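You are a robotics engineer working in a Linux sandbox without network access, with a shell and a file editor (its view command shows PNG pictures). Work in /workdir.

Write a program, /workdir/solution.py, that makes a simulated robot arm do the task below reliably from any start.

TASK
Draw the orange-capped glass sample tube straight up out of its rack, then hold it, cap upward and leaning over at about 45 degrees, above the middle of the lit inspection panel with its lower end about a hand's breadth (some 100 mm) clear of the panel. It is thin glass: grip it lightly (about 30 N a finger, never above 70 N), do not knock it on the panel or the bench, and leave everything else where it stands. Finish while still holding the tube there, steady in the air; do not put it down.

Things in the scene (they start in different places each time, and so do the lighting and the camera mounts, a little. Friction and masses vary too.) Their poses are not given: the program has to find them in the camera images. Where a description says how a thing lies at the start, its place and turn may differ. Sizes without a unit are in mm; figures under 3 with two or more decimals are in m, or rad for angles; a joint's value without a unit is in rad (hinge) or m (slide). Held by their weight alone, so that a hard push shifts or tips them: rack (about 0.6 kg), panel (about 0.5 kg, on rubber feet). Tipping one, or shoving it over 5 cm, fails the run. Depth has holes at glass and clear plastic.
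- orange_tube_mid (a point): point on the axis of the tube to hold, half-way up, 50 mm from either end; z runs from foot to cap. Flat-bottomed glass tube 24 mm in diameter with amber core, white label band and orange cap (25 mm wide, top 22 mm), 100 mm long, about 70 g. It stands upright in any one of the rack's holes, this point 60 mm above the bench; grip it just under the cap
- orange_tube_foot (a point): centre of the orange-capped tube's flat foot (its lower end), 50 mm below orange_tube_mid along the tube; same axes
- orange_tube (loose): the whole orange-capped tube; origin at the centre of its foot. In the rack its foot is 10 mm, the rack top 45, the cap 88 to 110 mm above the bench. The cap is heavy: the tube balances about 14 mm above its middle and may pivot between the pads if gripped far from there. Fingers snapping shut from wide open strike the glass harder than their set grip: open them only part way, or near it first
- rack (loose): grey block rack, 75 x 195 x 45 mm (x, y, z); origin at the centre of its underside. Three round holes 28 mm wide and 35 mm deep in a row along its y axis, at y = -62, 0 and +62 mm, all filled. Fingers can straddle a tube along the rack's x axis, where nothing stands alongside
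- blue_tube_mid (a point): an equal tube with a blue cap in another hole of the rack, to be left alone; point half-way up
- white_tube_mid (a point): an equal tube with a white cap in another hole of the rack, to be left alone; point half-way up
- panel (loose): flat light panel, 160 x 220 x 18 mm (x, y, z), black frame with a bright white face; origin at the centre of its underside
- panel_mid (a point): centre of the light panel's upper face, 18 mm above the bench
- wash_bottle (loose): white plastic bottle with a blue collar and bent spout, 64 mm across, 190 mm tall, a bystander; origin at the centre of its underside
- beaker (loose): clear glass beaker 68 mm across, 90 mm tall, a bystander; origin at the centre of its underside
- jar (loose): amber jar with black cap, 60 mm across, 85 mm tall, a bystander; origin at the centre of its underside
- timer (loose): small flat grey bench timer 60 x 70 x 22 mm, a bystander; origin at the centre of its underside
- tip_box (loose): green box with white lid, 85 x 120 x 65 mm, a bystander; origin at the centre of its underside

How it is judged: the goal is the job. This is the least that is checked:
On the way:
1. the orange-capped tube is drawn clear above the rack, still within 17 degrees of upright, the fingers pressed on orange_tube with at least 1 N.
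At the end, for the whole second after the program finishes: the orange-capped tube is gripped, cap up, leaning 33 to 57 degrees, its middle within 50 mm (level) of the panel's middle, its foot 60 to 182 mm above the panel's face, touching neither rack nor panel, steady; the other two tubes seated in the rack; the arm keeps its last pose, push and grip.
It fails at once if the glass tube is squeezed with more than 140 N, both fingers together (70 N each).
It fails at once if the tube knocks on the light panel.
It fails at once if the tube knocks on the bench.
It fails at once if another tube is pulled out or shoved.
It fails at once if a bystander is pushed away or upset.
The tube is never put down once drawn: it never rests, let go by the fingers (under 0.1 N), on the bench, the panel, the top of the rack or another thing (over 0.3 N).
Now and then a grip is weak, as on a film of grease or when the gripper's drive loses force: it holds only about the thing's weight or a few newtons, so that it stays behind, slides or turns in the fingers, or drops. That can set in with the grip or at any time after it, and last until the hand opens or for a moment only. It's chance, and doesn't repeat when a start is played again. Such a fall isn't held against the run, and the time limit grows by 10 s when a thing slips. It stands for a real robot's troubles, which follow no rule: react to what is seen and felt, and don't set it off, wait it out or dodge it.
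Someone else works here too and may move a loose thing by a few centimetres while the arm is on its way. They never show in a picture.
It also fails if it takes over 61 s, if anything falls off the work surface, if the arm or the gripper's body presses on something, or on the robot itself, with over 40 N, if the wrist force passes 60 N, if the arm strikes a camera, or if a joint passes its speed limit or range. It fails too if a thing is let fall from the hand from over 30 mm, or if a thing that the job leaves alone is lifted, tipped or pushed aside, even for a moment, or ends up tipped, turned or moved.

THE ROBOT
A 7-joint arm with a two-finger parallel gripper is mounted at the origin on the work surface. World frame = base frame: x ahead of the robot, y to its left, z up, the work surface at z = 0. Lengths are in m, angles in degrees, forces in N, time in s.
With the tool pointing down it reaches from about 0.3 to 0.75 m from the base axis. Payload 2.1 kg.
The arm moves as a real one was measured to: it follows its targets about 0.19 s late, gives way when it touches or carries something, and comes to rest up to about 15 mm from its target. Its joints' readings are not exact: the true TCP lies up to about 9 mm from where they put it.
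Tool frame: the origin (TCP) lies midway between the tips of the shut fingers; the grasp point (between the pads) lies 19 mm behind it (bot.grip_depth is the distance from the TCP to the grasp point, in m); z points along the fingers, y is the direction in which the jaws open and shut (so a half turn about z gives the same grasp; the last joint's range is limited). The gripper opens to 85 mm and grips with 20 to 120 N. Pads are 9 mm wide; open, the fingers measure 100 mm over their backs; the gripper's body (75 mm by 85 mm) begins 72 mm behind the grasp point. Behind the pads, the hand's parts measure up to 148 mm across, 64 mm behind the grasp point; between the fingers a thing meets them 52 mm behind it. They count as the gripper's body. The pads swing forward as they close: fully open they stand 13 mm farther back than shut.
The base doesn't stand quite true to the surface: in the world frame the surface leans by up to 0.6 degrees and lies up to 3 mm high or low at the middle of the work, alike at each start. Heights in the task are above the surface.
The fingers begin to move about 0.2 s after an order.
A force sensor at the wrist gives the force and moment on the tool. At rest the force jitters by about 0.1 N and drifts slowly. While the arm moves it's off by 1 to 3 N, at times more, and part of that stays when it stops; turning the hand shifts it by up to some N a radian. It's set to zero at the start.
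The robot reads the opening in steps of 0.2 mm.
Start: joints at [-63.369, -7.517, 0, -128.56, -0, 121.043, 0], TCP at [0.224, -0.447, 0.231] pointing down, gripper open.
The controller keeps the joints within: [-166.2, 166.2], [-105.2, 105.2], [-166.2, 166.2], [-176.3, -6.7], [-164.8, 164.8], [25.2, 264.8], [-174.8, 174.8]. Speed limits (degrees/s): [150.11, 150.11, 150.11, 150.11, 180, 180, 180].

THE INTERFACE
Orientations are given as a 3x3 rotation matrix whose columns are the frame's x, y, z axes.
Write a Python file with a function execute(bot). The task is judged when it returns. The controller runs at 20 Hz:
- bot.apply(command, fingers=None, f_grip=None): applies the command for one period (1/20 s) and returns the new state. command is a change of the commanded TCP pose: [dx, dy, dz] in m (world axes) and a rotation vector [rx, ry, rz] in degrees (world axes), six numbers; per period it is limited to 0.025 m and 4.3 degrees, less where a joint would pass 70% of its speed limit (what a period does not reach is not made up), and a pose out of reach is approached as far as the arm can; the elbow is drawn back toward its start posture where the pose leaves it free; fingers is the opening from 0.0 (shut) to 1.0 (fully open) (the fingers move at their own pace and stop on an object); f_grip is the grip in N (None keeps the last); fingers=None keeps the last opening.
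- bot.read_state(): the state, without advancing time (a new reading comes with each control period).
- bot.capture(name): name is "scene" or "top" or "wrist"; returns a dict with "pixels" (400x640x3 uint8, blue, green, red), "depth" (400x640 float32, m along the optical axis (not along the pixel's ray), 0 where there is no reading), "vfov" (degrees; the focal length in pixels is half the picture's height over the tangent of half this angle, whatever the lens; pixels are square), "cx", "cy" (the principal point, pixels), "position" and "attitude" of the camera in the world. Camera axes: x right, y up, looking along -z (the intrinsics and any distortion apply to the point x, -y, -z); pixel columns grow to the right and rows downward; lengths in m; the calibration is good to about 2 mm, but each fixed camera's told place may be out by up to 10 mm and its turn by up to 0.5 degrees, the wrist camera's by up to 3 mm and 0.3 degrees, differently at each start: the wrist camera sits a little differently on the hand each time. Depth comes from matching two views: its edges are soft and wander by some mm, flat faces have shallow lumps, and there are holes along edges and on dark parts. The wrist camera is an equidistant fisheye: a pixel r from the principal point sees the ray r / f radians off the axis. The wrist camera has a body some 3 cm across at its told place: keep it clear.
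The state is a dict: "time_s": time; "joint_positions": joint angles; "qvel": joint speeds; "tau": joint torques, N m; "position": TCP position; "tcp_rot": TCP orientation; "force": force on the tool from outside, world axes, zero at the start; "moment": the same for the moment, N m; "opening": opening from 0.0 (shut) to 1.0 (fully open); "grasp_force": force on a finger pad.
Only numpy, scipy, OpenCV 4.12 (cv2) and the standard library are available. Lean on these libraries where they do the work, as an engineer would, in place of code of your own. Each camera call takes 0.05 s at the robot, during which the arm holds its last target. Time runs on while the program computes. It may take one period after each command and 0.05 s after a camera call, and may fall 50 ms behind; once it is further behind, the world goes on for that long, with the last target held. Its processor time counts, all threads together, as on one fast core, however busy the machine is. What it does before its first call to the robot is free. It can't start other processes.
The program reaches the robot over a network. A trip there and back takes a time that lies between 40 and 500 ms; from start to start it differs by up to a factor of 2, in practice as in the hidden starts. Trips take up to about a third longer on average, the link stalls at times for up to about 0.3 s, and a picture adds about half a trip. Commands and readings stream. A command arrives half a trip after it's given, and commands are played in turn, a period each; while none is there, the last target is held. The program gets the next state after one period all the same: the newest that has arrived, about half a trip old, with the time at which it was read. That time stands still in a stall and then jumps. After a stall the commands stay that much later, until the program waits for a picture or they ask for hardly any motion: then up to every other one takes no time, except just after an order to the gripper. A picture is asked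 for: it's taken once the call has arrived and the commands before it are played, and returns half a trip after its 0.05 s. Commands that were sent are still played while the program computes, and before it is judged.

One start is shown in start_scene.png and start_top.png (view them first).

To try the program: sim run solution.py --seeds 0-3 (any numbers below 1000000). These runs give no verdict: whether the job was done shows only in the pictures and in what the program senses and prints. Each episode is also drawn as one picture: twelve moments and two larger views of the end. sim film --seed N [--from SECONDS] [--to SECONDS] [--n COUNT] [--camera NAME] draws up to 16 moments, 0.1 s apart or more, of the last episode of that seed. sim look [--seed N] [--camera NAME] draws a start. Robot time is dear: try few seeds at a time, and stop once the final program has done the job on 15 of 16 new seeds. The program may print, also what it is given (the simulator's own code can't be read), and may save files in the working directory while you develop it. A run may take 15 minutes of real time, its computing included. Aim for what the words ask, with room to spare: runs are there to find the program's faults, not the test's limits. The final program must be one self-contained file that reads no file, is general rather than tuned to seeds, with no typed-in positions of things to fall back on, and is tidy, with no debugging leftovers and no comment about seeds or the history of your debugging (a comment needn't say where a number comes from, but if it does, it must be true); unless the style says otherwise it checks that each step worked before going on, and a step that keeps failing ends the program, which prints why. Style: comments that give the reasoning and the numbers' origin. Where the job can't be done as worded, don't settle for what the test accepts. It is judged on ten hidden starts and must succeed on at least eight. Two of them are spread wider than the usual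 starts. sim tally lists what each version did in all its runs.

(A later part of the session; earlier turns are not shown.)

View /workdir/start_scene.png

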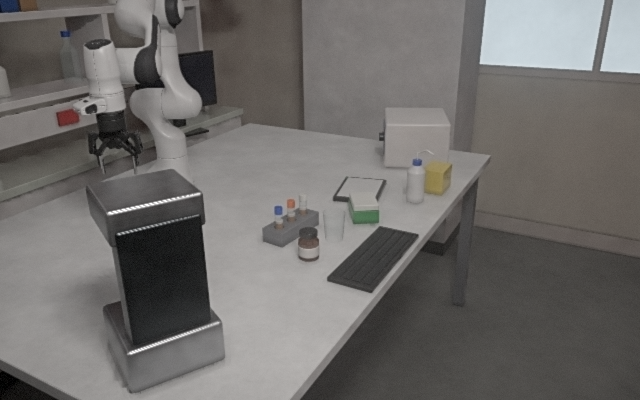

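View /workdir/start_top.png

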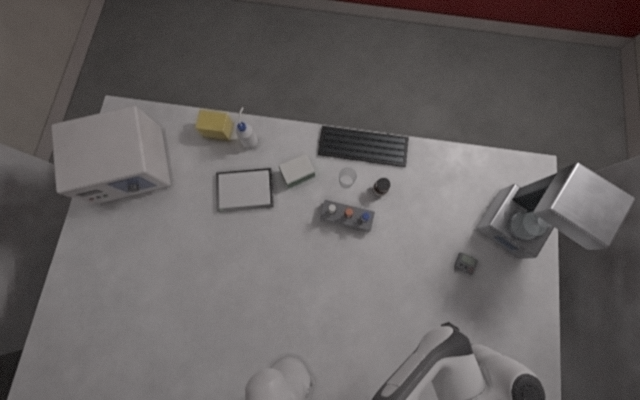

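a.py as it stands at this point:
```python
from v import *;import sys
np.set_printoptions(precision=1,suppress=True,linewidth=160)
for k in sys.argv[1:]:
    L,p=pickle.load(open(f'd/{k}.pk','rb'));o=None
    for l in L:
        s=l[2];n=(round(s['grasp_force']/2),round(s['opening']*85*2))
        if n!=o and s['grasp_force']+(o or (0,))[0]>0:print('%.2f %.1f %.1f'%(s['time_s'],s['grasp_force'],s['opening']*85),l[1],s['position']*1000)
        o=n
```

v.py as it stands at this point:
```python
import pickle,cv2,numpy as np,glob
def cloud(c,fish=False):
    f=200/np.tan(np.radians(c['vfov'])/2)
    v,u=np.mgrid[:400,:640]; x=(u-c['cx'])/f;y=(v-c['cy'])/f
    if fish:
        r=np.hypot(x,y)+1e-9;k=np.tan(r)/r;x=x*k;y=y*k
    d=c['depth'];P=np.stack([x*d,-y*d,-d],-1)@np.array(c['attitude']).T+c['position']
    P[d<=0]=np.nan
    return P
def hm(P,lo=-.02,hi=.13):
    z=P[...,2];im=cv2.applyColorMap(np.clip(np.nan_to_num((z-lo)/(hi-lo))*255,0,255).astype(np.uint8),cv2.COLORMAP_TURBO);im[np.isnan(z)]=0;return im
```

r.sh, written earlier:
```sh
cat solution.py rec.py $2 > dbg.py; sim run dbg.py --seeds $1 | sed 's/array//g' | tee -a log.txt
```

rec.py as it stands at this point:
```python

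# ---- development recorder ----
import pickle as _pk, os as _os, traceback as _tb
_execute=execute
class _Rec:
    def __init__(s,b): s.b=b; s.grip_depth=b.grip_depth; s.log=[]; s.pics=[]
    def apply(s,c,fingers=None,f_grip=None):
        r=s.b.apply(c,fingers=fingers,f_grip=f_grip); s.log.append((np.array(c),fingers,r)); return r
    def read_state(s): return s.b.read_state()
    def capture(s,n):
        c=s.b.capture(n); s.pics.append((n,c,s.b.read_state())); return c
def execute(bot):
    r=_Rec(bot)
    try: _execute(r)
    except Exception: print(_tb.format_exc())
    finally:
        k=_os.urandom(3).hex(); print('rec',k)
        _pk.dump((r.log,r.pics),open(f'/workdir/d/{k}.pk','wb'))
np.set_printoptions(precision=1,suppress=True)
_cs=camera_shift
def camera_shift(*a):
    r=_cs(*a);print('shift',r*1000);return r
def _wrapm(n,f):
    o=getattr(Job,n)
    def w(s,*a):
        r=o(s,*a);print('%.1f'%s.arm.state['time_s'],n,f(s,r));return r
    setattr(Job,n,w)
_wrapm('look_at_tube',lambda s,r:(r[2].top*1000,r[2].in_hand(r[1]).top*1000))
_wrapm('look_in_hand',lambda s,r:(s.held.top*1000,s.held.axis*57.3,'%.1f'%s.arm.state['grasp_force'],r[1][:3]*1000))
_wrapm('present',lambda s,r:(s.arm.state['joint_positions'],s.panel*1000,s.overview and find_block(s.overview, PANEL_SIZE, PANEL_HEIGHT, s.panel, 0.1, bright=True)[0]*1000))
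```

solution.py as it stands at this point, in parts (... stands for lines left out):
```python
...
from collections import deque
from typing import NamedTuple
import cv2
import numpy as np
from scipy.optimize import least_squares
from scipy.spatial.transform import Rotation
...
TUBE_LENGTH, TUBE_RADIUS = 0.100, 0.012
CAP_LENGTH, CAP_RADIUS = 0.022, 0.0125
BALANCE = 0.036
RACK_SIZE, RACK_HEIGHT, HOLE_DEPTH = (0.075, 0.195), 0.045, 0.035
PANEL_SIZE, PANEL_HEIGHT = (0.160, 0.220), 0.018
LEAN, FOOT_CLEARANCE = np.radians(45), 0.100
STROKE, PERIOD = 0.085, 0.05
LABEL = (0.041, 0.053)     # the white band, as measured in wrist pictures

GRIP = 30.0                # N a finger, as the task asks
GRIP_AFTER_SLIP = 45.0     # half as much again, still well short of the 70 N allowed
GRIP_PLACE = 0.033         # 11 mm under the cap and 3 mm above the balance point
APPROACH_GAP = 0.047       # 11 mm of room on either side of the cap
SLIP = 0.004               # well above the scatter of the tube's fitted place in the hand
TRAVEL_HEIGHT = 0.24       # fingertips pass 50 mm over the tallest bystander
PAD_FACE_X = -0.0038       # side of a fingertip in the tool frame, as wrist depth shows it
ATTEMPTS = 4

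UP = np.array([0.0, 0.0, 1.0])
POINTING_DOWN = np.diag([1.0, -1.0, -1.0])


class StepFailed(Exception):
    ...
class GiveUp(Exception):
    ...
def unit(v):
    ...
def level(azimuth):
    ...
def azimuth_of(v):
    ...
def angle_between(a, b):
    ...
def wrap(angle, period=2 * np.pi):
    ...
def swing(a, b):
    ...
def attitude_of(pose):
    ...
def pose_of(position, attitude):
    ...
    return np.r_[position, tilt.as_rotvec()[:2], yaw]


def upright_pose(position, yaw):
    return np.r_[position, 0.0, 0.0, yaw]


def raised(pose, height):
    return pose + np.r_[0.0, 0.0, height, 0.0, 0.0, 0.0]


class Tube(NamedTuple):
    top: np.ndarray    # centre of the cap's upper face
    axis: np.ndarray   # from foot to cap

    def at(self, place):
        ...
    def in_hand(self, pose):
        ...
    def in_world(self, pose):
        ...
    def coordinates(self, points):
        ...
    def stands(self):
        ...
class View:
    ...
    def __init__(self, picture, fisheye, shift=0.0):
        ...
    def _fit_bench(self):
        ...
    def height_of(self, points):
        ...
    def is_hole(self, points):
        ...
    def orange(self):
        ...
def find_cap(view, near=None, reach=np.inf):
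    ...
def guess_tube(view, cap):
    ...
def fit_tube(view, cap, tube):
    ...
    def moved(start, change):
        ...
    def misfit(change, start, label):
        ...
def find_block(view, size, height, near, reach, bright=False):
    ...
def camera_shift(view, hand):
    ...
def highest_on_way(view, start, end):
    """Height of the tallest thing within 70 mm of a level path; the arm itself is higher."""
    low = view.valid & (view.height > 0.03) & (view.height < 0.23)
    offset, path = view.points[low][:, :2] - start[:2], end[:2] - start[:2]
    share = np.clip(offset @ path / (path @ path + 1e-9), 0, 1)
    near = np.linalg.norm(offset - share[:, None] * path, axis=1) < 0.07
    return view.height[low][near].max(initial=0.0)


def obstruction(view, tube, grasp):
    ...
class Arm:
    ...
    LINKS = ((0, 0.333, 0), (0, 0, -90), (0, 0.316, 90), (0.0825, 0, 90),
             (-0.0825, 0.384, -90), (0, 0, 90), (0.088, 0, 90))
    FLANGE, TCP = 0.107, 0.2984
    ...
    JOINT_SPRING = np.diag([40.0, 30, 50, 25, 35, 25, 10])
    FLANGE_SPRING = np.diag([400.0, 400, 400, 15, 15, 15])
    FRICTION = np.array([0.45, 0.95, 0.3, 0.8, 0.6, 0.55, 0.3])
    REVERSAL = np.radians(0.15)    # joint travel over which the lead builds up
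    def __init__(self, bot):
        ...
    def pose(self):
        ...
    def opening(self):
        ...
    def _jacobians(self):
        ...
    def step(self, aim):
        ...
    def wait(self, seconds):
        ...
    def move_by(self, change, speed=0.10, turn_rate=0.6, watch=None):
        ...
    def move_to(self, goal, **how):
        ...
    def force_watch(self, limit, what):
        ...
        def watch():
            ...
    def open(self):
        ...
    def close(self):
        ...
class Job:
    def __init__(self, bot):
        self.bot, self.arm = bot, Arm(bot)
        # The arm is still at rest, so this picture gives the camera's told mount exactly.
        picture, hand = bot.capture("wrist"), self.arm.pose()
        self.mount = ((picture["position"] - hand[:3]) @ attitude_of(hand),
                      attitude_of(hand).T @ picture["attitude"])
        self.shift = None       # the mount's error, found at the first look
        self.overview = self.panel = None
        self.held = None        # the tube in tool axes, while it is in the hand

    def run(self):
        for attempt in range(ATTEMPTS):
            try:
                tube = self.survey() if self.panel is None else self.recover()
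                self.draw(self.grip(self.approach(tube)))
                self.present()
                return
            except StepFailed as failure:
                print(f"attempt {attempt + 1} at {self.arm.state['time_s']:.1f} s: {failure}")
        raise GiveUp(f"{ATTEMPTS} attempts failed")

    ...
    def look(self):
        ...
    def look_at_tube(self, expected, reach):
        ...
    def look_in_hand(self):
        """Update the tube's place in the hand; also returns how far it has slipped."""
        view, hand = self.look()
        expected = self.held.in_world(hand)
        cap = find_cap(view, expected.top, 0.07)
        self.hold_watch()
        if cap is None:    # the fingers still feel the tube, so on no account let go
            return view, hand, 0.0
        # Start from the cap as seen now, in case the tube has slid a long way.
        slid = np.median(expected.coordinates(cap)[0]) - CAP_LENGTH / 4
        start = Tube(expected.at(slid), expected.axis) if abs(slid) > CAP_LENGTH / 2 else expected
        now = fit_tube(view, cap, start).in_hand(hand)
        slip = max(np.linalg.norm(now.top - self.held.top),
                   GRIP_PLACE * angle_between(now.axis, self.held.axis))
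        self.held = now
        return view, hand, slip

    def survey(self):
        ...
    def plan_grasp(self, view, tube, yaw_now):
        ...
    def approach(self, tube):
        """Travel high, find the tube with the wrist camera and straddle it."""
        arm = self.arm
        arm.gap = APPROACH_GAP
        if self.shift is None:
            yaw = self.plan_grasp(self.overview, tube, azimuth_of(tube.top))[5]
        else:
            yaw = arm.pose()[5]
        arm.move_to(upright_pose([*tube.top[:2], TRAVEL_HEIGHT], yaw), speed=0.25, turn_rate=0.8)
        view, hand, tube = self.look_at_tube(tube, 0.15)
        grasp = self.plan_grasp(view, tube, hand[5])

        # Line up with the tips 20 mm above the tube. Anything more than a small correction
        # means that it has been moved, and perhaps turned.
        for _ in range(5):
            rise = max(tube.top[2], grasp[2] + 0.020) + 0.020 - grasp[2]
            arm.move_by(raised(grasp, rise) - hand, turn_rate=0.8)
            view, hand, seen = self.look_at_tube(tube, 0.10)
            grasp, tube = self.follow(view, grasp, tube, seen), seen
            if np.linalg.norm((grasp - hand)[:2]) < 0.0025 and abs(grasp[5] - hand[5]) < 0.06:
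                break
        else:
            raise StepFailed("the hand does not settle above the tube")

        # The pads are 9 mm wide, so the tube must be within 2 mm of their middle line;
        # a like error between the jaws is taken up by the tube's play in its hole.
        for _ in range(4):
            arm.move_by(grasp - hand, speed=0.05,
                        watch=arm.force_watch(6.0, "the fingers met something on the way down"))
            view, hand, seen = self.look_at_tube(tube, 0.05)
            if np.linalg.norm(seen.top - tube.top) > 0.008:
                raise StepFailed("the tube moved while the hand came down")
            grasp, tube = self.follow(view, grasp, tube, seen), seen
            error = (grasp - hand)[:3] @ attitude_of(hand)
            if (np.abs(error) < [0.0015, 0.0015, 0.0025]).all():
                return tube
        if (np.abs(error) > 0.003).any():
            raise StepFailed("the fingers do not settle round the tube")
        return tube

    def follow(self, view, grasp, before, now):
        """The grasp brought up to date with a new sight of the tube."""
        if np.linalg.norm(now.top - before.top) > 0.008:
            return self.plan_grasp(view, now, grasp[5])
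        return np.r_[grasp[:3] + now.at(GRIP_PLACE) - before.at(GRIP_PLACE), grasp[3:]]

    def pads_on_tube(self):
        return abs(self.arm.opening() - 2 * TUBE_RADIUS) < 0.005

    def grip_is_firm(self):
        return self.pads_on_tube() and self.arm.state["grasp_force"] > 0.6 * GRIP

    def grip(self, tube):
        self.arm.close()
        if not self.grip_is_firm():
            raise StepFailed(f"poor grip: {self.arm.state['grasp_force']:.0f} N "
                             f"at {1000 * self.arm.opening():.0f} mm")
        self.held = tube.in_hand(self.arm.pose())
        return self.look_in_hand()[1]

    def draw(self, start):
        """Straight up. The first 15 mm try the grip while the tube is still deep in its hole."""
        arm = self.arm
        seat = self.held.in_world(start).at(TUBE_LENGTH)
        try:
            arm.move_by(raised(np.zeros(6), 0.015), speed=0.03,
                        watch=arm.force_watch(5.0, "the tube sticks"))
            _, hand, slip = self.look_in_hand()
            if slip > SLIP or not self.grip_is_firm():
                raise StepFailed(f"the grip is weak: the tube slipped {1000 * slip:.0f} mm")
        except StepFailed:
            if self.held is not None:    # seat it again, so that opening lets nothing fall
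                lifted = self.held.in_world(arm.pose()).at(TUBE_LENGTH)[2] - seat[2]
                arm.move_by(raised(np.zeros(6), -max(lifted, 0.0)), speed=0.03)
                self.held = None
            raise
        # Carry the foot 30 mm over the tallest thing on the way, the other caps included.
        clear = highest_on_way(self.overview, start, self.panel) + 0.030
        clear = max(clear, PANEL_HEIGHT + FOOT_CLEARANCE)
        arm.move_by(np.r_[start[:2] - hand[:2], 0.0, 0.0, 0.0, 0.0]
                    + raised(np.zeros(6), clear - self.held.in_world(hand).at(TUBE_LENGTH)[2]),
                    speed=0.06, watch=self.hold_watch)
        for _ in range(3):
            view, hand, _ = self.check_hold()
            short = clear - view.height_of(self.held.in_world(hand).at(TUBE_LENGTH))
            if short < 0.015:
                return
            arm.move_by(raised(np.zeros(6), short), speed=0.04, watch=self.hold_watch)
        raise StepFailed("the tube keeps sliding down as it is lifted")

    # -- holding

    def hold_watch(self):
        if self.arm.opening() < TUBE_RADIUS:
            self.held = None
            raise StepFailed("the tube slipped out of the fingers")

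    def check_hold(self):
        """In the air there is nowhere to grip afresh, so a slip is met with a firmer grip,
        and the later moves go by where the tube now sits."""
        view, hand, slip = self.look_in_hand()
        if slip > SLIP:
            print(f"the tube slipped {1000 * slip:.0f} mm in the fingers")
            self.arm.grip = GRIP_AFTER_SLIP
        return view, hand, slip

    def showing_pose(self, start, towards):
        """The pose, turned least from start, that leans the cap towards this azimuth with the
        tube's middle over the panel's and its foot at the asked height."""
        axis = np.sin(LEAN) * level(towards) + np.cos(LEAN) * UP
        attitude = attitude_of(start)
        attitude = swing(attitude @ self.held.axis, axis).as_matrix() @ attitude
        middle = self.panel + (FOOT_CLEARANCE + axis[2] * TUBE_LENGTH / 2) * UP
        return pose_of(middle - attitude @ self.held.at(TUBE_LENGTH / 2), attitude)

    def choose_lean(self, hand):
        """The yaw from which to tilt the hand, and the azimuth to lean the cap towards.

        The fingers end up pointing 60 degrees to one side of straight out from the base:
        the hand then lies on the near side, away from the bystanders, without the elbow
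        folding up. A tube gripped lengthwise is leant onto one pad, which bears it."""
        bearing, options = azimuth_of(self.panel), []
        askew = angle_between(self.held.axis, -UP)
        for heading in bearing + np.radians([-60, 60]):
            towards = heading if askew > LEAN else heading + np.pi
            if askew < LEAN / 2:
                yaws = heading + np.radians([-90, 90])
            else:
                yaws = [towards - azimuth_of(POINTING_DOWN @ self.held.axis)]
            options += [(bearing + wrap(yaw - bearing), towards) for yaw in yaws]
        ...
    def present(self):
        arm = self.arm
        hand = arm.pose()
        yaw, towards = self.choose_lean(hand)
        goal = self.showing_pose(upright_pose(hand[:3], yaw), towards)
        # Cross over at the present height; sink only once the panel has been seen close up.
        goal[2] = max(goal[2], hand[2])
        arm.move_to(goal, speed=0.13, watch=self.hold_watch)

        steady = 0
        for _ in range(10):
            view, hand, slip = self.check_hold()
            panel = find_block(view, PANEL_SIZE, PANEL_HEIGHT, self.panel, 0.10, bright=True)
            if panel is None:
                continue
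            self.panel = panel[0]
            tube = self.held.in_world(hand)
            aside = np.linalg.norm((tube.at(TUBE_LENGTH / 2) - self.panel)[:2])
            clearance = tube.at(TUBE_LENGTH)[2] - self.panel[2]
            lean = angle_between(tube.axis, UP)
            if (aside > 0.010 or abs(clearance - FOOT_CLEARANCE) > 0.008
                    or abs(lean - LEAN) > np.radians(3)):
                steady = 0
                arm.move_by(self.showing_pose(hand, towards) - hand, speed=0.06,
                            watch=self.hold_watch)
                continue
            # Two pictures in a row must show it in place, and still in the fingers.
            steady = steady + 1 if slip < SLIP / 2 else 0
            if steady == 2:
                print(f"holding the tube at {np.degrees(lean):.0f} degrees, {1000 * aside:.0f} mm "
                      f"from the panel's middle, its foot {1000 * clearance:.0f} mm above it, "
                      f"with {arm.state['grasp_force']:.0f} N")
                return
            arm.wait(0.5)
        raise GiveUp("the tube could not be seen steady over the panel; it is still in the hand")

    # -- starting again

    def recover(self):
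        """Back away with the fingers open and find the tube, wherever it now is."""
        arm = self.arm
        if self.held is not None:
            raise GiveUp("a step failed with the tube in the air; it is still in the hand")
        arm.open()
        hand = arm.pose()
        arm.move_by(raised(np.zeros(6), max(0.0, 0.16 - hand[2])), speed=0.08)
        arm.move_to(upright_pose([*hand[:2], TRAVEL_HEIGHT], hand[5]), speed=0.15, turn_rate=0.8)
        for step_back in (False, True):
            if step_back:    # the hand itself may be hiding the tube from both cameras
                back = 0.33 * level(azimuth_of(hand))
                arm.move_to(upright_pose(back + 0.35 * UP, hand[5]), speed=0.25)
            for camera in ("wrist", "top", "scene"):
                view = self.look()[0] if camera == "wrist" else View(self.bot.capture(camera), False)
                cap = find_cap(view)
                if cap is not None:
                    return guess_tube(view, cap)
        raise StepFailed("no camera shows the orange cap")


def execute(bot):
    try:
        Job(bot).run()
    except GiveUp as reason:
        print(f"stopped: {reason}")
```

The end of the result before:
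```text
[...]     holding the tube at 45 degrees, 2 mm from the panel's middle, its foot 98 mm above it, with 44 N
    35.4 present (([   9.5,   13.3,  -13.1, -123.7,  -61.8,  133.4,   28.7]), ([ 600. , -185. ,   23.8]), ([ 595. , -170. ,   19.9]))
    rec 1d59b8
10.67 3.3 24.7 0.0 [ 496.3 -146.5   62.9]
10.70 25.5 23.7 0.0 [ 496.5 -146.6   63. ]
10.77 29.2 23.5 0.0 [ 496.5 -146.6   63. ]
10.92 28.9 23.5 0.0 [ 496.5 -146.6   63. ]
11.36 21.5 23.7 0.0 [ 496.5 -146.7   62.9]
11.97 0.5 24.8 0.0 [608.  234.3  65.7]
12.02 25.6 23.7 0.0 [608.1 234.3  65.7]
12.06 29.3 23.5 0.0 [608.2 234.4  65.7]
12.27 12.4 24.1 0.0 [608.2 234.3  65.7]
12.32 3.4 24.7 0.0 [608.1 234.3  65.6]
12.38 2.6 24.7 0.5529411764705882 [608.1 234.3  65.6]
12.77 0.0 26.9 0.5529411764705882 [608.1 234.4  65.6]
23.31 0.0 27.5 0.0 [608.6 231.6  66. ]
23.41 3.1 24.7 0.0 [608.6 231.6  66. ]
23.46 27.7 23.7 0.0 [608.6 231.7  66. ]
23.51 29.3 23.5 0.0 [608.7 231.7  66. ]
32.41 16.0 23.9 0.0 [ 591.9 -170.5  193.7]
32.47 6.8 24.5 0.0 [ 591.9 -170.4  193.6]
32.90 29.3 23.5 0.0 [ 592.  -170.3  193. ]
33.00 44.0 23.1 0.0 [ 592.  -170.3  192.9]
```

```bash
cd /workdir; python3 - <<'E'
s=open('solution.py').read()
def rep(a,b):
    global s
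    assert s.count(a)==1,a
    s=s.replace(a,b)
def between(a,b,new):
    global s
    i=s.index(a);j=s.index(b,i);s=s[:i]+new+s[j:]
rep('GRIP_AFTER_SLIP = 45.0     # half as much again, still well short of the 70 N allowed','FIRM_GRIP = 45.0           # against a slip: half as much again, well short of the 70 N allowed')
rep('ATTEMPTS = 4','ATTEMPTS = 6')
rep('within 70 mm of a level','within 90 mm of a level');rep('axis=1) < 0.07\n    return view.height','axis=1) < 0.09\n    return view.height')
rep('''def raised(pose, height):
    return pose + np.r_[0.0, 0.0, height, 0.0, 0.0, 0.0]
''','''def upward(height):
    """The change of pose that raises the hand."""
    return np.r_[height * UP, 0.0, 0.0, 0.0]
''')
rep('''        self.held = None        # the tube in tool axes, while it is in the hand
''','''        self.held = None        # the tube in tool axes, while it is in the hand
        self.slippery = False   # whether it has slid although the fingers pressed fully
        self.faded = False      # whether their force has faded since the last picture
''')
rep('''                tube = self.survey() if self.panel is None else self.recover()
                self.draw(self.grip(self.approach(tube)))
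                self.present()
''','''                tube = self.approach(self.survey()) if self.panel is None else self.recover()
                self.grip(tube)
                self.draw()
                self.present()
''')
rep('raised(grasp, rise) - hand','grasp + upward(rise) - hand')
rep('''            raise StepFailed("the hand does not settle above the tube")

        # The pads are 9 mm wide, so the tube must be within 2 mm of their middle line;
        # a like error between the jaws is taken up by the tube's play in its hole.
        for _ in range(4):
''','''            raise StepFailed("the hand does not settle above the tube")
        return self.straddle(tube, grasp, hand)

    def straddle(self, tube, grasp, hand):
        """The pads are 9 mm wide, so the tube should be within 1.5 mm of their middle line;
        a like error between the jaws is taken up by the tube's play in its hole."""
        arm = self.arm
        for _ in range(4):
''')
between('    def pads_on_tube','    def showing_pose','''    def grip_is_firm(self):
        """A sound grip reads 29 N at an opening of 23.5 mm."""
        return (abs(self.arm.opening() - 2 * TUBE_RADIUS) < 0.003
                and self.arm.state["grasp_force"] > 0.85 * GRIP)

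    def grip(self, tube):
        self.arm.close()
        if not self.grip_is_firm():
            raise StepFailed(f"poor grip: {self.arm.state['grasp_force']:.0f} N "
                             f"at {1000 * self.arm.opening():.0f} mm")
        self.held, self.slippery, self.faded = tube.in_hand(self.arm.pose()), False, False

    def try_grip(self, start):
        """Lift 18 mm, half the hole's depth. A weak grip shows here, where the tube is not
        yet drawn and can be seated again and gripped afresh."""
        arm = self.arm
        seat = self.held.in_world(start).at(TUBE_LENGTH)[2]
        try:
            # A jammed tube would lift the rack, which weighs 6 N.
            arm.move_by(upward(HOLE_DEPTH / 2), speed=0.03,
                        watch=arm.force_watch(6.0, "the tube sticks"))
            _, hand, slip = self.look_in_hand()
            if slip > SLIP / 2 or not self.grip_is_firm():
                raise StepFailed(f"weak grip: {arm.state['grasp_force']:.0f} N, "
                                 f"and the tube slipped {1000 * slip:.0f} mm")
        except StepFailed:
            if self.held is not None:
                lifted = self.held.in_world(arm.pose()).at(TUBE_LENGTH)[2] - seat
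                if lifted > 0.002:
                    arm.move_by(upward(-lifted), speed=0.03)
                self.held = None
            raise
        return hand

    def draw(self):
        """Straight up, until the foot is 30 mm above the tallest thing on the way to the
        panel, the other caps included."""
        view, start, _ = self.look_in_hand()
        hand = self.try_grip(start) if self.held.in_world(start).stands() else start
        clear = max(highest_on_way(self.overview, start, self.panel) + 0.030,
                    PANEL_HEIGHT + FOOT_CLEARANCE)
        for _ in range(4):
            short = clear - view.height_of(self.held.in_world(hand).at(TUBE_LENGTH))
            if short < 0.012:
                return
            back_in_line = np.r_[start[:2] - hand[:2], np.zeros(4)]
            self.arm.move_by(upward(short) + back_in_line, speed=0.06, watch=self.feel_hold)
            view, hand, _ = self.check_hold()
        raise StepFailed("the tube keeps sliding down as it is lifted")

    # -- holding

    def feel_hold(self):
        """In the air the tube cannot be gripped afresh, so ask for more force as soon as the
        fingers' force fades, and go back to the light grip once they deliver it again."""
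        arm = self.arm
        if arm.opening() < TUBE_RADIUS:
            self.held = None
            raise StepFailed("the tube slipped out of the fingers")
        if arm.state["grasp_force"] < 0.85 * GRIP:
            arm.grip, self.faded = FIRM_GRIP, True
        elif arm.state["grasp_force"] > 0.9 * FIRM_GRIP and not self.slippery:
            arm.grip = GRIP

    def check_hold(self):
        """A slip under full force means slippery glass: keep the firmer grip from then on.
        The later moves go by where the tube now sits."""
        view, hand, slip = self.look_in_hand()
        if slip > SLIP:
            print(f"the tube slipped {1000 * slip:.0f} mm in the fingers")
            if not self.faded:
                self.arm.grip, self.slippery = FIRM_GRIP, True
        self.faded = False
        return view, hand, slip

''')
s=s.replace('hold_watch','feel_hold')
rep('''        # Cross over at the present height; sink only once the panel has been seen close up.
        goal[2] = max(goal[2], hand[2])
''','''        # Cross over with the foot at its present height; sink once the panel is seen close up.
        sink = (self.held.in_world(hand).at(TUBE_LENGTH)
                - self.held.in_world(goal).at(TUBE_LENGTH))[2]
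        goal = goal + upward(max(sink, 0.0))
''')
between('    def recover(self)','\n\ndef execute','''    def recover(self):
        """Open the hand and straddle the tube again, wherever it now is."""
        if self.held is not None:
            raise GiveUp("a step failed with the tube in the air; it is still in the hand")
        self.arm.open()
        view, hand = self.look()
        cap = find_cap(view, hand[:3], 0.07)
        if cap is not None:
            tube = fit_tube(view, cap, guess_tube(view, cap))
            grasp = self.plan_grasp(view, tube, hand[5])
            if np.linalg.norm((grasp - hand)[:2]) < 0.005 and np.abs(grasp - hand)[3:].max() < 0.1:
                return self.straddle(tube, grasp, hand)    # it is still between the fingers
        return self.approach(self.search(hand))

    def search(self, hand):
        """Back away upward and look for the cap with every camera."""
        arm = self.arm
        if hand[2] < 0.13:    # clear of the caps before any turn
            arm.move_by(upward(0.14 - hand[2]))
        # The second place is for when the hand itself hides the tube.
        for place in ([*hand[:2], TRAVEL_HEIGHT], 0.35 * (level(azimuth_of(hand)) + UP)):
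            arm.move_to(upright_pose(place, hand[5]), speed=0.2, turn_rate=0.8)
            for camera in ("wrist", "top", "scene"):
                view = (self.look()[0] if camera == "wrist"
                        else View(self.bot.capture(camera), fisheye=False))
                cap = find_cap(view)
                if cap is not None:
                    return guess_tube(view, cap)
        raise StepFailed("no camera shows the orange cap")
''')
rep('''        """Travel high, find''','''        """Travel high, find''')
open('solution.py','w').write(s)
E
sed -i 's/(r\[2\].top\*1000,r\[2\].in_hand/(r[2].top*1000,r[2].axis*100,r[2].in_hand/' rec.py
cat > drop.py <<'E'

# test harness: release the tube once, somewhere in the carry
_op=Job.present; _d={'n':None}
def _present(s):
    if _d['n'] is None: _d['n']=int(np.random.default_rng(int(abs(s.panel[1])*1e4)).integers(0,85))
    _op(s)
Job.present=_present
_oa=_Rec.apply
def _apply(s,c,fingers=None,f_grip=None):
    if _d['n'] is not None:
        _d['n']-=1
        if -6<_d['n']<0: fingers=.36
    return _oa(s,c,fingers,f_grip)
_Rec.apply=_apply
E
sh r.sh 20-23 drop.py
```

```text
seed 20: ran (45.91 s, 0.48 s of it while the program computed)
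  peaks (forces smoothed over 0.04 s; joint_speed as a share of its limit): {'wrist_N': 6.59, 'joint_speed': 0.48}; upsets: ['panel was moved 26 mm at 39.3 s']
  printed:
    shift [0.9 1.3 0. ]
    2.5 look_at_tube (([ 465.7, -454.1,  114.7]), ([  0.2,  -0.2, 100. ]), ([  4.2,   2.6, 122. ]))
    4.7 look_at_tube (([ 465.3, -452.5,  114.7]), ([ -0.2,   0. , 100. ]), ([-3.8, -3. , 18.6]))
    5.7 look_at_tube (([ 465.2, -452.4,  114.7]), ([ -0.2,   0.4, 100. ]), ([-0.3,  1.9, 20.6]))
    8.1 look_at_tube (([ 465.5, -451.4,  114.8]), ([  0.5,   0.3, 100. ]), ([  1.5,  -0.3, -51. ]))
    9.1 look_at_tube (([ 465.5, -451.3,  114.7]), ([  0.1,   0.4, 100. ]), ([  0.2,  -1.1, -50.8]))
    10.8 look_in_hand (([  0.1,   0.2, -50.9]), ([  0. ,   0.3, -57.3]), '29.3', ([ 464.5, -451.6,   64. ]))
    12.3 look_in_hand (([ -0. ,   0.4, -50.8]), ([ -0.2,   0.4, -57.3]), '29.3', ([ 465.6, -453.1,   79.6]))
    15.2 look_in_hand (([ -0. ,   0.3, -50.8]), ([ -0.2,   0.7, -57.3]), '29.3', ([ 463.7, -452.4,  198.3]))
    attempt 1 at 16.2 s: the tube slipped out of the fingers
    20.1 look_at_tube (([ 606.2, -478.4,   16.3]), ([ 91.3, -40.8,   0.1]), ([  2.2,   0.4, 224.3]))
    23.0 look_at_tube (([ 607. , -475.1,   16.5]), ([ 91.3, -40.7,   0.4]), ([36.2, -3.6, 28.1]))
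    24.4 look_at_tube (([ 607. , -475.2,   16.5]), ([ 91.1, -41.1,  -0. ]), ([36.2, -3.4, 32.1]))
    25.6 look_at_tube (([ 607.1, -475.3,   16.6]), ([ 91.3, -40.9,   0.2]), ([34.9,  4.2, 33. ]))
    26.8 look_at_tube (([ 607. , -475.3,   16.6]), ([ 91.4, -40.5,  -0.1]), ([36.3, -1.2, 32.7]))
    28.5 look_at_tube (([ 607. , -474.2,   16.8]), ([ 91.9, -39.5,   0.1]), ([38.3, -0.6, -6.5]))
    29.6 look_at_tube (([ 607. , -474.5,   16.7]), ([ 91.6, -40. ,  -0.1]), ([34.4,  0.5, -5.4]))
    30.6 look_at_tube (([ 607. , -474.6,   16.9]), ([ 91.3, -40.7,   0.6]), ([35.7, -1.5, -7.4]))
    32.3 look_in_hand (([35.4, -0.5, -7.1]), ([57.3, -1.2,  0.1]), '30.4', ([ 573.9, -461.6,    9.6]))
    35.5 look_in_hand (([35.4, -0.4, -7.2]), ([57.3, -1. , -0.1]), '30.2', ([ 573.7, -462.7,  137.1]))
    41.8 look_in_hand (([35.6, -0.2, -7.2]), ([57.3, -0.6, -0. ]), '30.2', ([464.9, 213.3, 183.3]))
    43.5 look_in_hand (([35.6, -0.3, -7.1]), ([57.3, -1. ,  0.3]), '30.2', ([462.7, 226.5, 163.8]))
    44.3 look_in_hand (([35.5, -0.3, -7.3]), ([57.3, -1. , -0. ]), '30.2', ([462.8, 226.3, 163.9]))
    holding the tube at 45 degrees, 0 mm from the panel's middle, its foot 100 mm above it, with 30 N
    44.3 present (([  19.4,   -1.6,   24.4, -141.3,  -63. ,  129.6,  125.5]), ([450. , 235. ,  22.9]), ([455. , 220. ,  24.2]))
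    rec e27ca6
seed 21: ran (26.48 s, 0.53 s of it while the program computed)
  peaks (forces smoothed over 0.04 s; joint_speed as a share of its limit): {'wrist_N': 2.5, 'joint_speed': 0.25}
  printed:
    shift [1.8 1.3 0. ]
    5.4 look_at_tube (([599.8, 166.3, 114.4]), ([  0.2,   0.3, 100. ]), ([ -6. ,   0.3, 121.1]))
    7.7 look_at_tube (([598.9, 166.6, 114.4]), ([  0.7,   1.3, 100. ]), ([ 1.9,  0.5, 19.8]))
    10.2 look_at_tube (([598.8, 166.8, 114.5]), ([  1.1,   1.3, 100. ]), ([  0.1,   1.3, -50.3]))
    12.2 look_in_hand (([  0.3,   0.2, -50.3]), ([  0.7,  -0.2, -57.3]), '29.2', ([598. , 166.5,  64.2]))
    13.9 look_in_hand (([  0.2,   0.2, -50.2]), ([  0.5,   0.2, -57.3]), '29.3', ([596.9, 167.3,  80.3]))
    16.9 look_in_hand (([  0.3,   0.2, -50.2]), ([  0.6,   0. , -57.3]), '29.4', ([598.8, 169.3, 198.6]))
    20.8 look_in_hand (([  0. ,   2.4, -43.6]), ([  1. ,   7.7, -56.8]), '29.4', ([ 557.5, -188.9,  183.7]))
    the tube slipped 7 mm in the fingers
    22.4 look_in_hand (([  0. ,   2.4, -25.3]), ([  2.7,  11.2, -56.1]), '43.0', ([ 558. , -203. ,  159.8]))
    the tube slipped 18 mm in the fingers
    23.9 look_in_hand (([ -0.2,   2.5, -25.3]), ([  2.3,  11.4, -56.1]), '43.0', ([ 561.3, -188. ,  179.4]))
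    24.7 look_in_hand (([ -0.1,   2.3, -25.3]), ([  2.4,  11.1, -56.2]), '43.0', ([ 561.3, -187.9,  179.5]))
    holding the tube at 45 degrees, 4 mm from the panel's middle, its foot 103 mm above it, with 43 N
    24.7 present (([   8.2,    9.1,   -7.9, -130.8,  -75.1,  124.6,   42.6]), ([ 560. , -205. ,   21.6]), ([ 560. , -190. ,   28.1]))
    rec 345222
seed 22: ran (40.11 s, 0.57 s of it while the program computed)
  peaks (forces smoothed over 0.04 s; joint_speed as a share of its limit): {'wrist_N': 1.71, 'joint_speed': 0.3}
  printed:
    shift [0.2 1.6 0. ]
    3.1 look_at_tube (([ 512.6, -164.5,  113.4]), ([  0.2,  -1.9, 100. ]), ([  9. ,  -7.8, 123.3]))
    5.2 look_at_tube (([ 511.1, -164.1,  112.9]), ([ -0.9,  -0.5, 100. ]), ([-0.6,  0.2, 19.8]))
    8.0 look_at_tube (([ 510.5, -163.9,  112.7]), ([ -1. ,  -0.7, 100. ]), ([ -1. ,  -0.1, -51.2]))
    9.8 look_in_hand (([ -1.6,   0.4, -51.2]), ([  0.7,   0.4, -57.3]), '29.3', ([ 510.7, -165.9,   61.5]))
    11.4 look_in_hand (([ -1.6,   0.6, -51.2]), ([  0.8,   0.7, -57.3]), '29.3', ([ 509.3, -166.4,   78. ]))
    14.4 look_in_hand (([ -1.6,   0.6, -51.1]), ([  0.7,   0.7, -57.3]), '29.3', ([ 512.2, -165.8,  196.5]))
    attempt 1 at 15.5 s: the tube slipped out of the fingers
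    19.2 look_at_tube (([ 511.4, -164.8,  113.3]), ([ -1.3,  -2.2, 100. ]), ([  4.7,  -0.2, 122.6]))
    21.5 look_at_tube (([ 510.8, -164.3,  113. ]), ([ -0.9,  -1.3, 100. ]), ([ 1.4,  2.8, 19.6]))
    22.5 look_at_tube (([ 511., -164.,  113.]), ([ -0.8,  -0.9, 100. ]), ([-1.1,  0.3, 19.3]))
    25.0 look_at_tube (([ 510.8, -163.5,  112.7]), ([ -0.8,  -0.9, 100. ]), ([ -0.2,  -0.8, -50.3]))
    26.7 look_in_hand (([ -0.3,   0.6, -50.3]), ([  0.5,   0.8, -57.3]), '29.3', ([ 510.3, -163.9,   62.4]))
    28.3 look_in_hand (([ -0.3,   0.6, -50.4]), ([  0.4,   0.8, -57.3]), '29.3', ([ 509.1, -163.5,   78.7]))
    31.3 look_in_hand (([ -0.2,   0.7, -50.3]), ([  0.3,   1.1, -57.3]), '29.3', ([ 511.9, -164. ,  197.4]))
    35.8 look_in_hand (([ -0.3,   0.6, -50.4]), ([  0.4,   0.5, -57.3]), '29.3', ([555.2, 284.4, 181.5]))
    37.6 look_in_hand (([ -0.4,   0.7, -50.4]), ([  0.3,   0.8, -57.3]), '29.3', ([571. , 285.3, 155.8]))
    38.4 look_in_hand (([ -0.4,   0.8, -50.4]), ([  0.4,   1. , -57.3]), '29.3', ([571. , 285.3, 155.8]))
    holding the tube at 46 degrees, 0 mm from the panel's middle, its foot 101 mm above it, with 29 N
    38.4 present (([   1.2,   16.4,   12.5, -119.7,   58.8,  132.8,  -26.8]), ([570., 285.,  20.]), ([555. , 285. ,  23.1]))
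    rec c9e84f
seed 23: ran (42.18 s, 0.5 s of it while the program computed)
  peaks (forces smoothed over 0.04 s; joint_speed as a share of its limit): {'wrist_N': 4.0, 'joint_speed': 0.57}; upsets: ['panel was moved 27 mm at 2.1 s']
  printed:
    shift [0.2 1.6 0. ]
    4.5 look_at_tube (([514.7, 137.1, 116.5]), ([ -1.2,   0.9, 100. ]), ([  3.4,   6.3, 120.3]))
    6.6 look_at_tube (([514.5, 136.7, 116.3]), ([  0.1,   0.8, 100. ]), ([ 0.8,  0.3, 18.6]))
    9.2 look_at_tube (([514.1, 136.4, 116.3]), ([  0.6,   0.4, 100. ]), ([  1. ,  -0.4, -50.3]))
    11.1 look_in_hand (([  1.4,   0.5, -50.4]), ([  0.2,   0.7, -57.3]), '29.2', ([514.7, 134.7,  65.9]))
    12.7 look_in_hand (([  1.3,   0.4, -50.4]), ([  0. ,   0.5, -57.3]), '29.3', ([514.2, 133.4,  82.5]))
    15.9 look_in_hand (([  1.3,   0.4, -50.4]), ([ -0. ,   0.6, -57.3]), '29.4', ([515.6, 135.5, 199.9]))
    attempt 1 at 18.1 s: the tube slipped out of the fingers
    22.8 look_at_tube (([608.1, -42.2,  17.9]), ([ 94. , -34.2,   0.5]), ([ -5.2,   0.6, 216.9]))
    25.9 look_at_tube (([606.2, -41.7,  18.2]), ([ 94. , -34.1,  -0.1]), ([35.8, -1.7, 32.4]))
    27.7 look_at_tube (([605.9, -41.5,  18.3]), ([ 94.2, -33.4,   0.5]), ([37.7,  0.8, -6.8]))
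    28.7 look_at_tube (([606. , -41.5,  18.3]), ([ 94.4, -32.9,   0.5]), ([33.8,  0.4, -6. ]))
    29.9 look_at_tube (([605.9, -41.6,  18.1]), ([ 94.1, -33.8,   0.2]), ([35.9, -0. , -6.8]))
    31.6 look_in_hand (([35.8, -0. , -6.7]), ([57.3, -0.3, -0.5]), '30.1', ([572.1, -29.2,  11.5]))
    34.5 look_in_hand (([35.9, -0. , -6.8]), ([57.3, -0.3, -0.7]), '29.7', ([571.9, -29.4, 114.3]))
    37.6 look_in_hand (([35.9, -0.3, -6.9]), ([57.3, -0.6, -0.6]), '29.8', ([ 495.2, -190.1,  162.3]))
    39.5 look_in_hand (([35.9, -0.3, -6.8]), ([57.3, -0.8, -0.6]), '29.8', ([ 535.9, -171.6,  159.6]))
    40.3 look_in_hand (([35.8, -0.2, -6.9]), ([57.3, -0.7, -0.6]), '29.8', ([ 536. , -171.6,  159.7]))
    holding the tube at 45 degrees, 5 mm from the panel's middle, its foot 97 mm above it, with 30 N
    40.3 present (([ -29.5,    3.7,   -2.7, -135.6,   66.3,  133.9, -120.9]), ([ 520. , -180. ,   22.3]), ([ 490. , -200. ,   18.7]))
    rec c52651
seed 20 drawn, picture: /workdir/pics/film_26_20.png
seed 21 drawn, picture: /workdir/pics/film_26_21.png
seed 22 drawn, picture: /workdir/pics/film_26_22.png
seed 23 drawn, picture: /workdir/pics/film_26_23.png
4 run
```

View /workdir/pics/film_26_20.png

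View /workdir/pics/film_26_21.png

```bash
cd /workdir; python3 a.py 345222 e27ca6 c52651; python3 - <<'E'
from v import *
np.set_printoptions(precision=1,suppress=True,linewidth=160)
L,p=pickle.load(open('d/e27ca6.pk','rb'))
for l in L[::2]:
    s=l[2]
    if 30.5<s['time_s']<33.8:print('%.2f'%s['time_s'],s['force'],s['position']*1000,'%.1f %.1f'%(s['grasp_force'],s['opening']*85))
E
```

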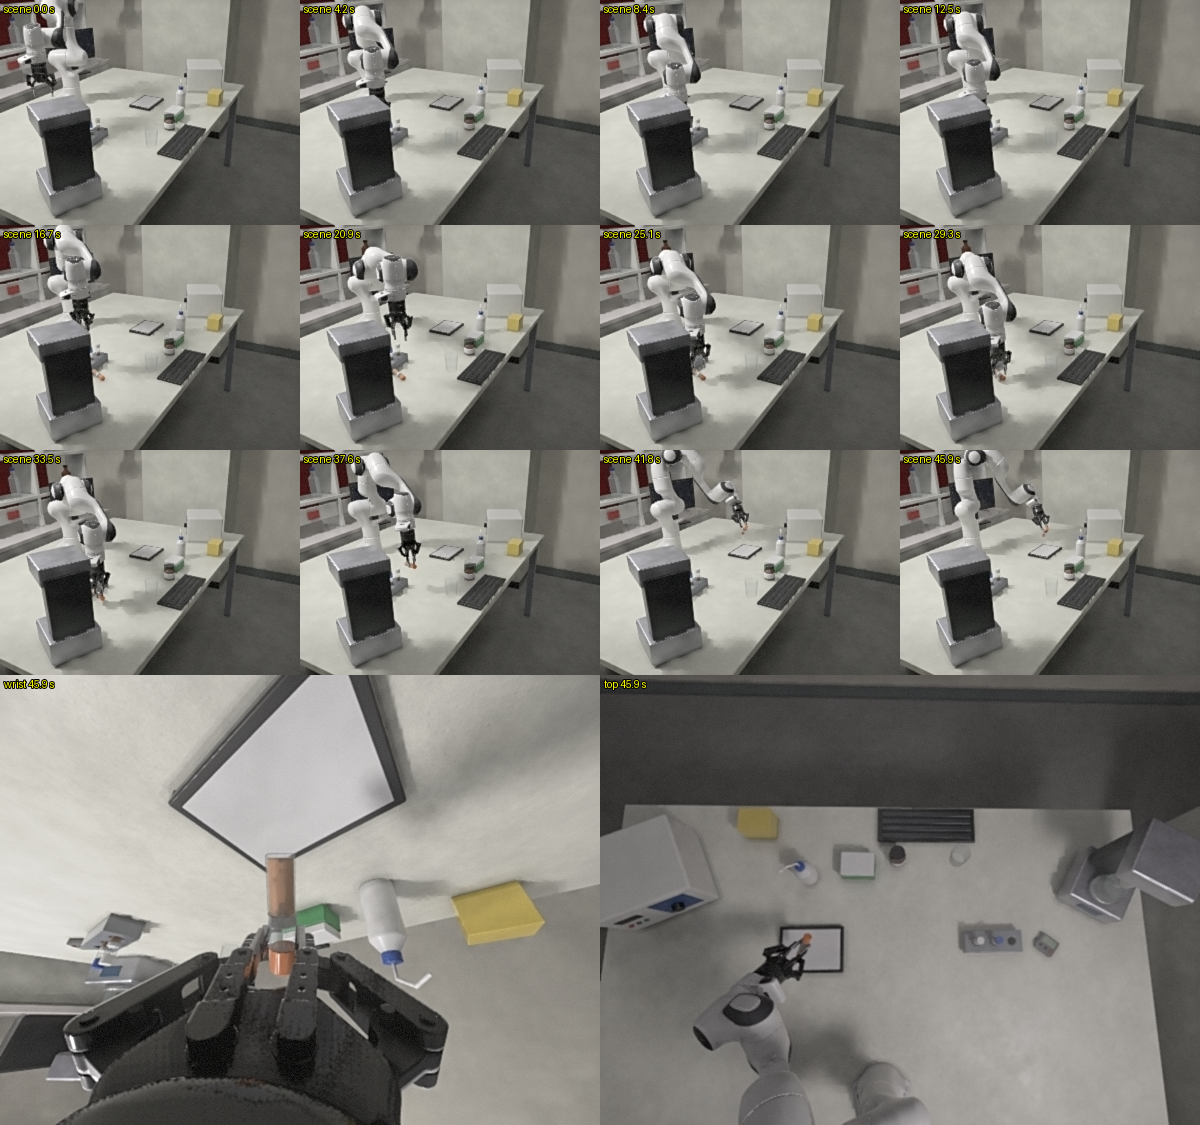

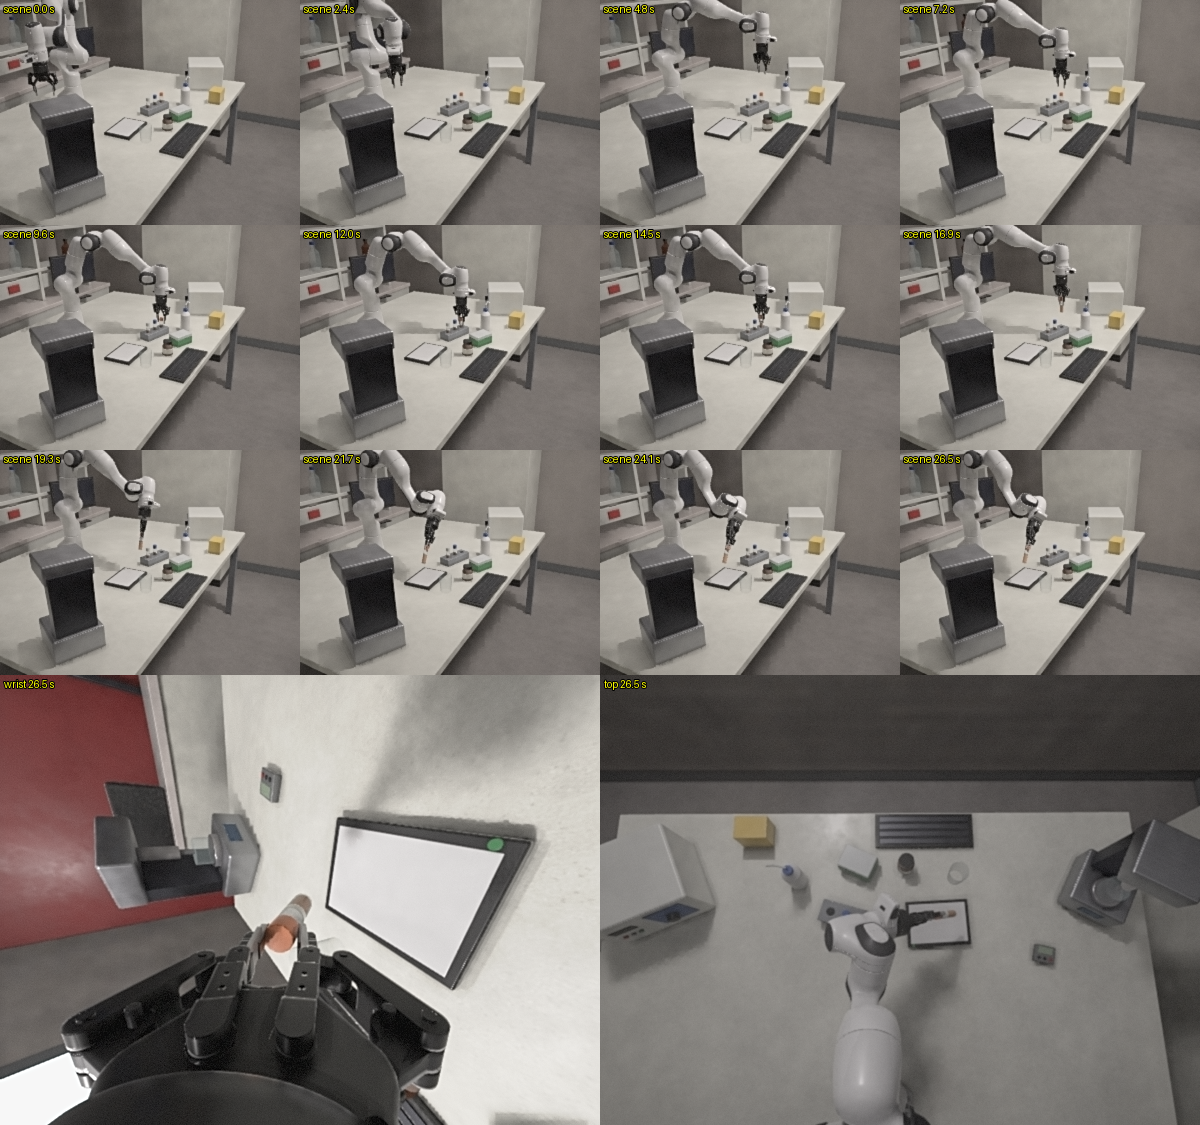

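```text
11.74 0.0 26.2 0.0 [597.7 166.5  64.2]
11.79 2.9 24.7 0.0 [597.8 166.5  64.2]
11.84 27.0 23.7 0.0 [597.9 166.5  64.2]
11.90 29.2 23.5 0.0 [598.  166.5  64.2]
21.18 27.2 26.0 0.0 [ 557.4 -189.   183.6]
21.27 44.3 24.8 0.0 [ 557.4 -189.   183.6]
21.36 42.9 24.8 0.0 [ 557.4 -189.   183.6]
10.28 2.1 24.7 0.0 [ 464.2 -451.5   63.9]
10.32 26.4 23.7 0.0 [ 464.4 -451.5   64. ]
10.38 29.3 23.5 0.0 [ 464.4 -451.6   64. ]
15.82 0.0 27.1 0.0 [ 464.1 -451.3  198.1]
31.82 0.0 24.1 0.0 [ 573.8 -461.5    9.4]
31.88 18.3 22.4 0.0 [ 573.8 -461.5    9.5]
31.93 30.3 21.6 0.0 [ 573.9 -461.6    9.6]
10.59 0.0 26.6 0.0 [514.5 134.6  65.9]
10.69 15.2 24.1 0.0 [514.5 134.6  65.9]
10.75 29.2 23.5 0.0 [514.6 134.7  65.9]
17.56 0.0 24.8 0.0 [509.2  37.9 194.9]
31.23 0.1 24.1 0.0 [572.2 -29.2  11.4]
31.27 6.9 23.1 0.0 [572.2 -29.2  11.4]
31.32 29.7 21.6 0.0 [572.1 -29.2  11.5]
30.56 [-3.  -1.8 -0.2] [ 573.9 -461.4    9.5] 0.0 47.0
30.82 [-3.  -1.9 -0. ] [ 573.8 -461.4    9.4] 0.0 47.0
30.93 [-3.2 -2.  -0.2] [ 573.8 -461.5    9.4] 0.0 47.0
31.03 [-3.2 -1.9 -0.3] [ 573.8 -461.5    9.5] 0.0 47.0
31.12 [-3.  -1.7 -0.3] [ 573.8 -461.5    9.4] 0.0 44.3
31.23 [-3.  -1.8 -0.3] [ 573.8 -461.5    9.5] 0.0 41.1
31.32 [-3.3 -2.1 -0.1] [ 573.8 -461.5    9.4] 0.0 38.2
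31.43 [-2.9 -2.  -0.2] [ 573.8 -461.5    9.4] 0.0 35.2
31.53 [-3.3 -2.  -0.2] [ 573.8 -461.5    9.4] 0.0 32.3
31.63 [-3.  -1.9 -0.1] [ 573.8 -461.5    9.4] 0.0 29.2
31.73 [-2.9 -1.8 -0.1] [ 573.8 -461.5    9.4] 0.0 26.4
31.82 [-3.3 -1.8 -0.2] [ 573.8 -461.5    9.4] 0.0 24.1
31.93 [-3.7 -1.5  1.4] [ 573.9 -461.6    9.6] 30.3 21.6
32.02 [-3.2 -1.7  1.4] [ 573.9 -461.6    9.6] 30.4 21.6
32.12 [-3.3 -1.9  1.4] [ 573.9 -461.6    9.6] 30.4 21.6
32.23 [-3.6 -1.6  1.2] [ 573.9 -461.6    9.6] 30.4 21.6
32.48 [-3.6 -1.8  1.4] [ 573.9 -461.6    9.6] 30.4 21.6
32.58 [-3.3 -1.9  1.3] [ 573.9 -461.6    9.6] 30.4 21.6
32.69 [-3.3 -1.7  1.3] [ 573.9 -461.6    9.6] 30.4 21.6
32.79 [-3.  -2.1  1. ] [ 573.9 -461.6    9.6] 30.4 21.6
32.88 [-3.  -1.8 -0.9] [ 573.6 -461.4    9.8] 30.2 21.6
32.98 [-3.2 -1.9 -1.9] [ 573.2 -461.    10.6] 30.2 21.6
33.08 [-3.4 -1.7 -1.2] [ 573.1 -460.8   13. ] 30.2 21.6
33.19 [-3.1 -1.9 -0.9] [ 573.2 -460.9   17.5] 30.2 21.6
33.28 [-3.1 -1.3 -0.5] [ 573.3 -461.    22.6] 30.2 21.6
33.38 [-3.1 -2.3 -0.5] [ 573.4 -461.1   29.1] 30.2 21.6
33.48 [-3.1 -1.6 -0.8] [ 573.4 -461.2   35.6] 30.2 21.6
33.58 [-3. -2. -1.] [ 573.3 -461.2   43.7] 30.2 21.6
33.69 [-3.2 -2.5 -0.8] [ 573.  -461.1   52.1] 30.2 21.6
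33.78 [-2.8 -3.  -0.3] [ 572.8 -460.9   59.5] 30.2 21.6
```

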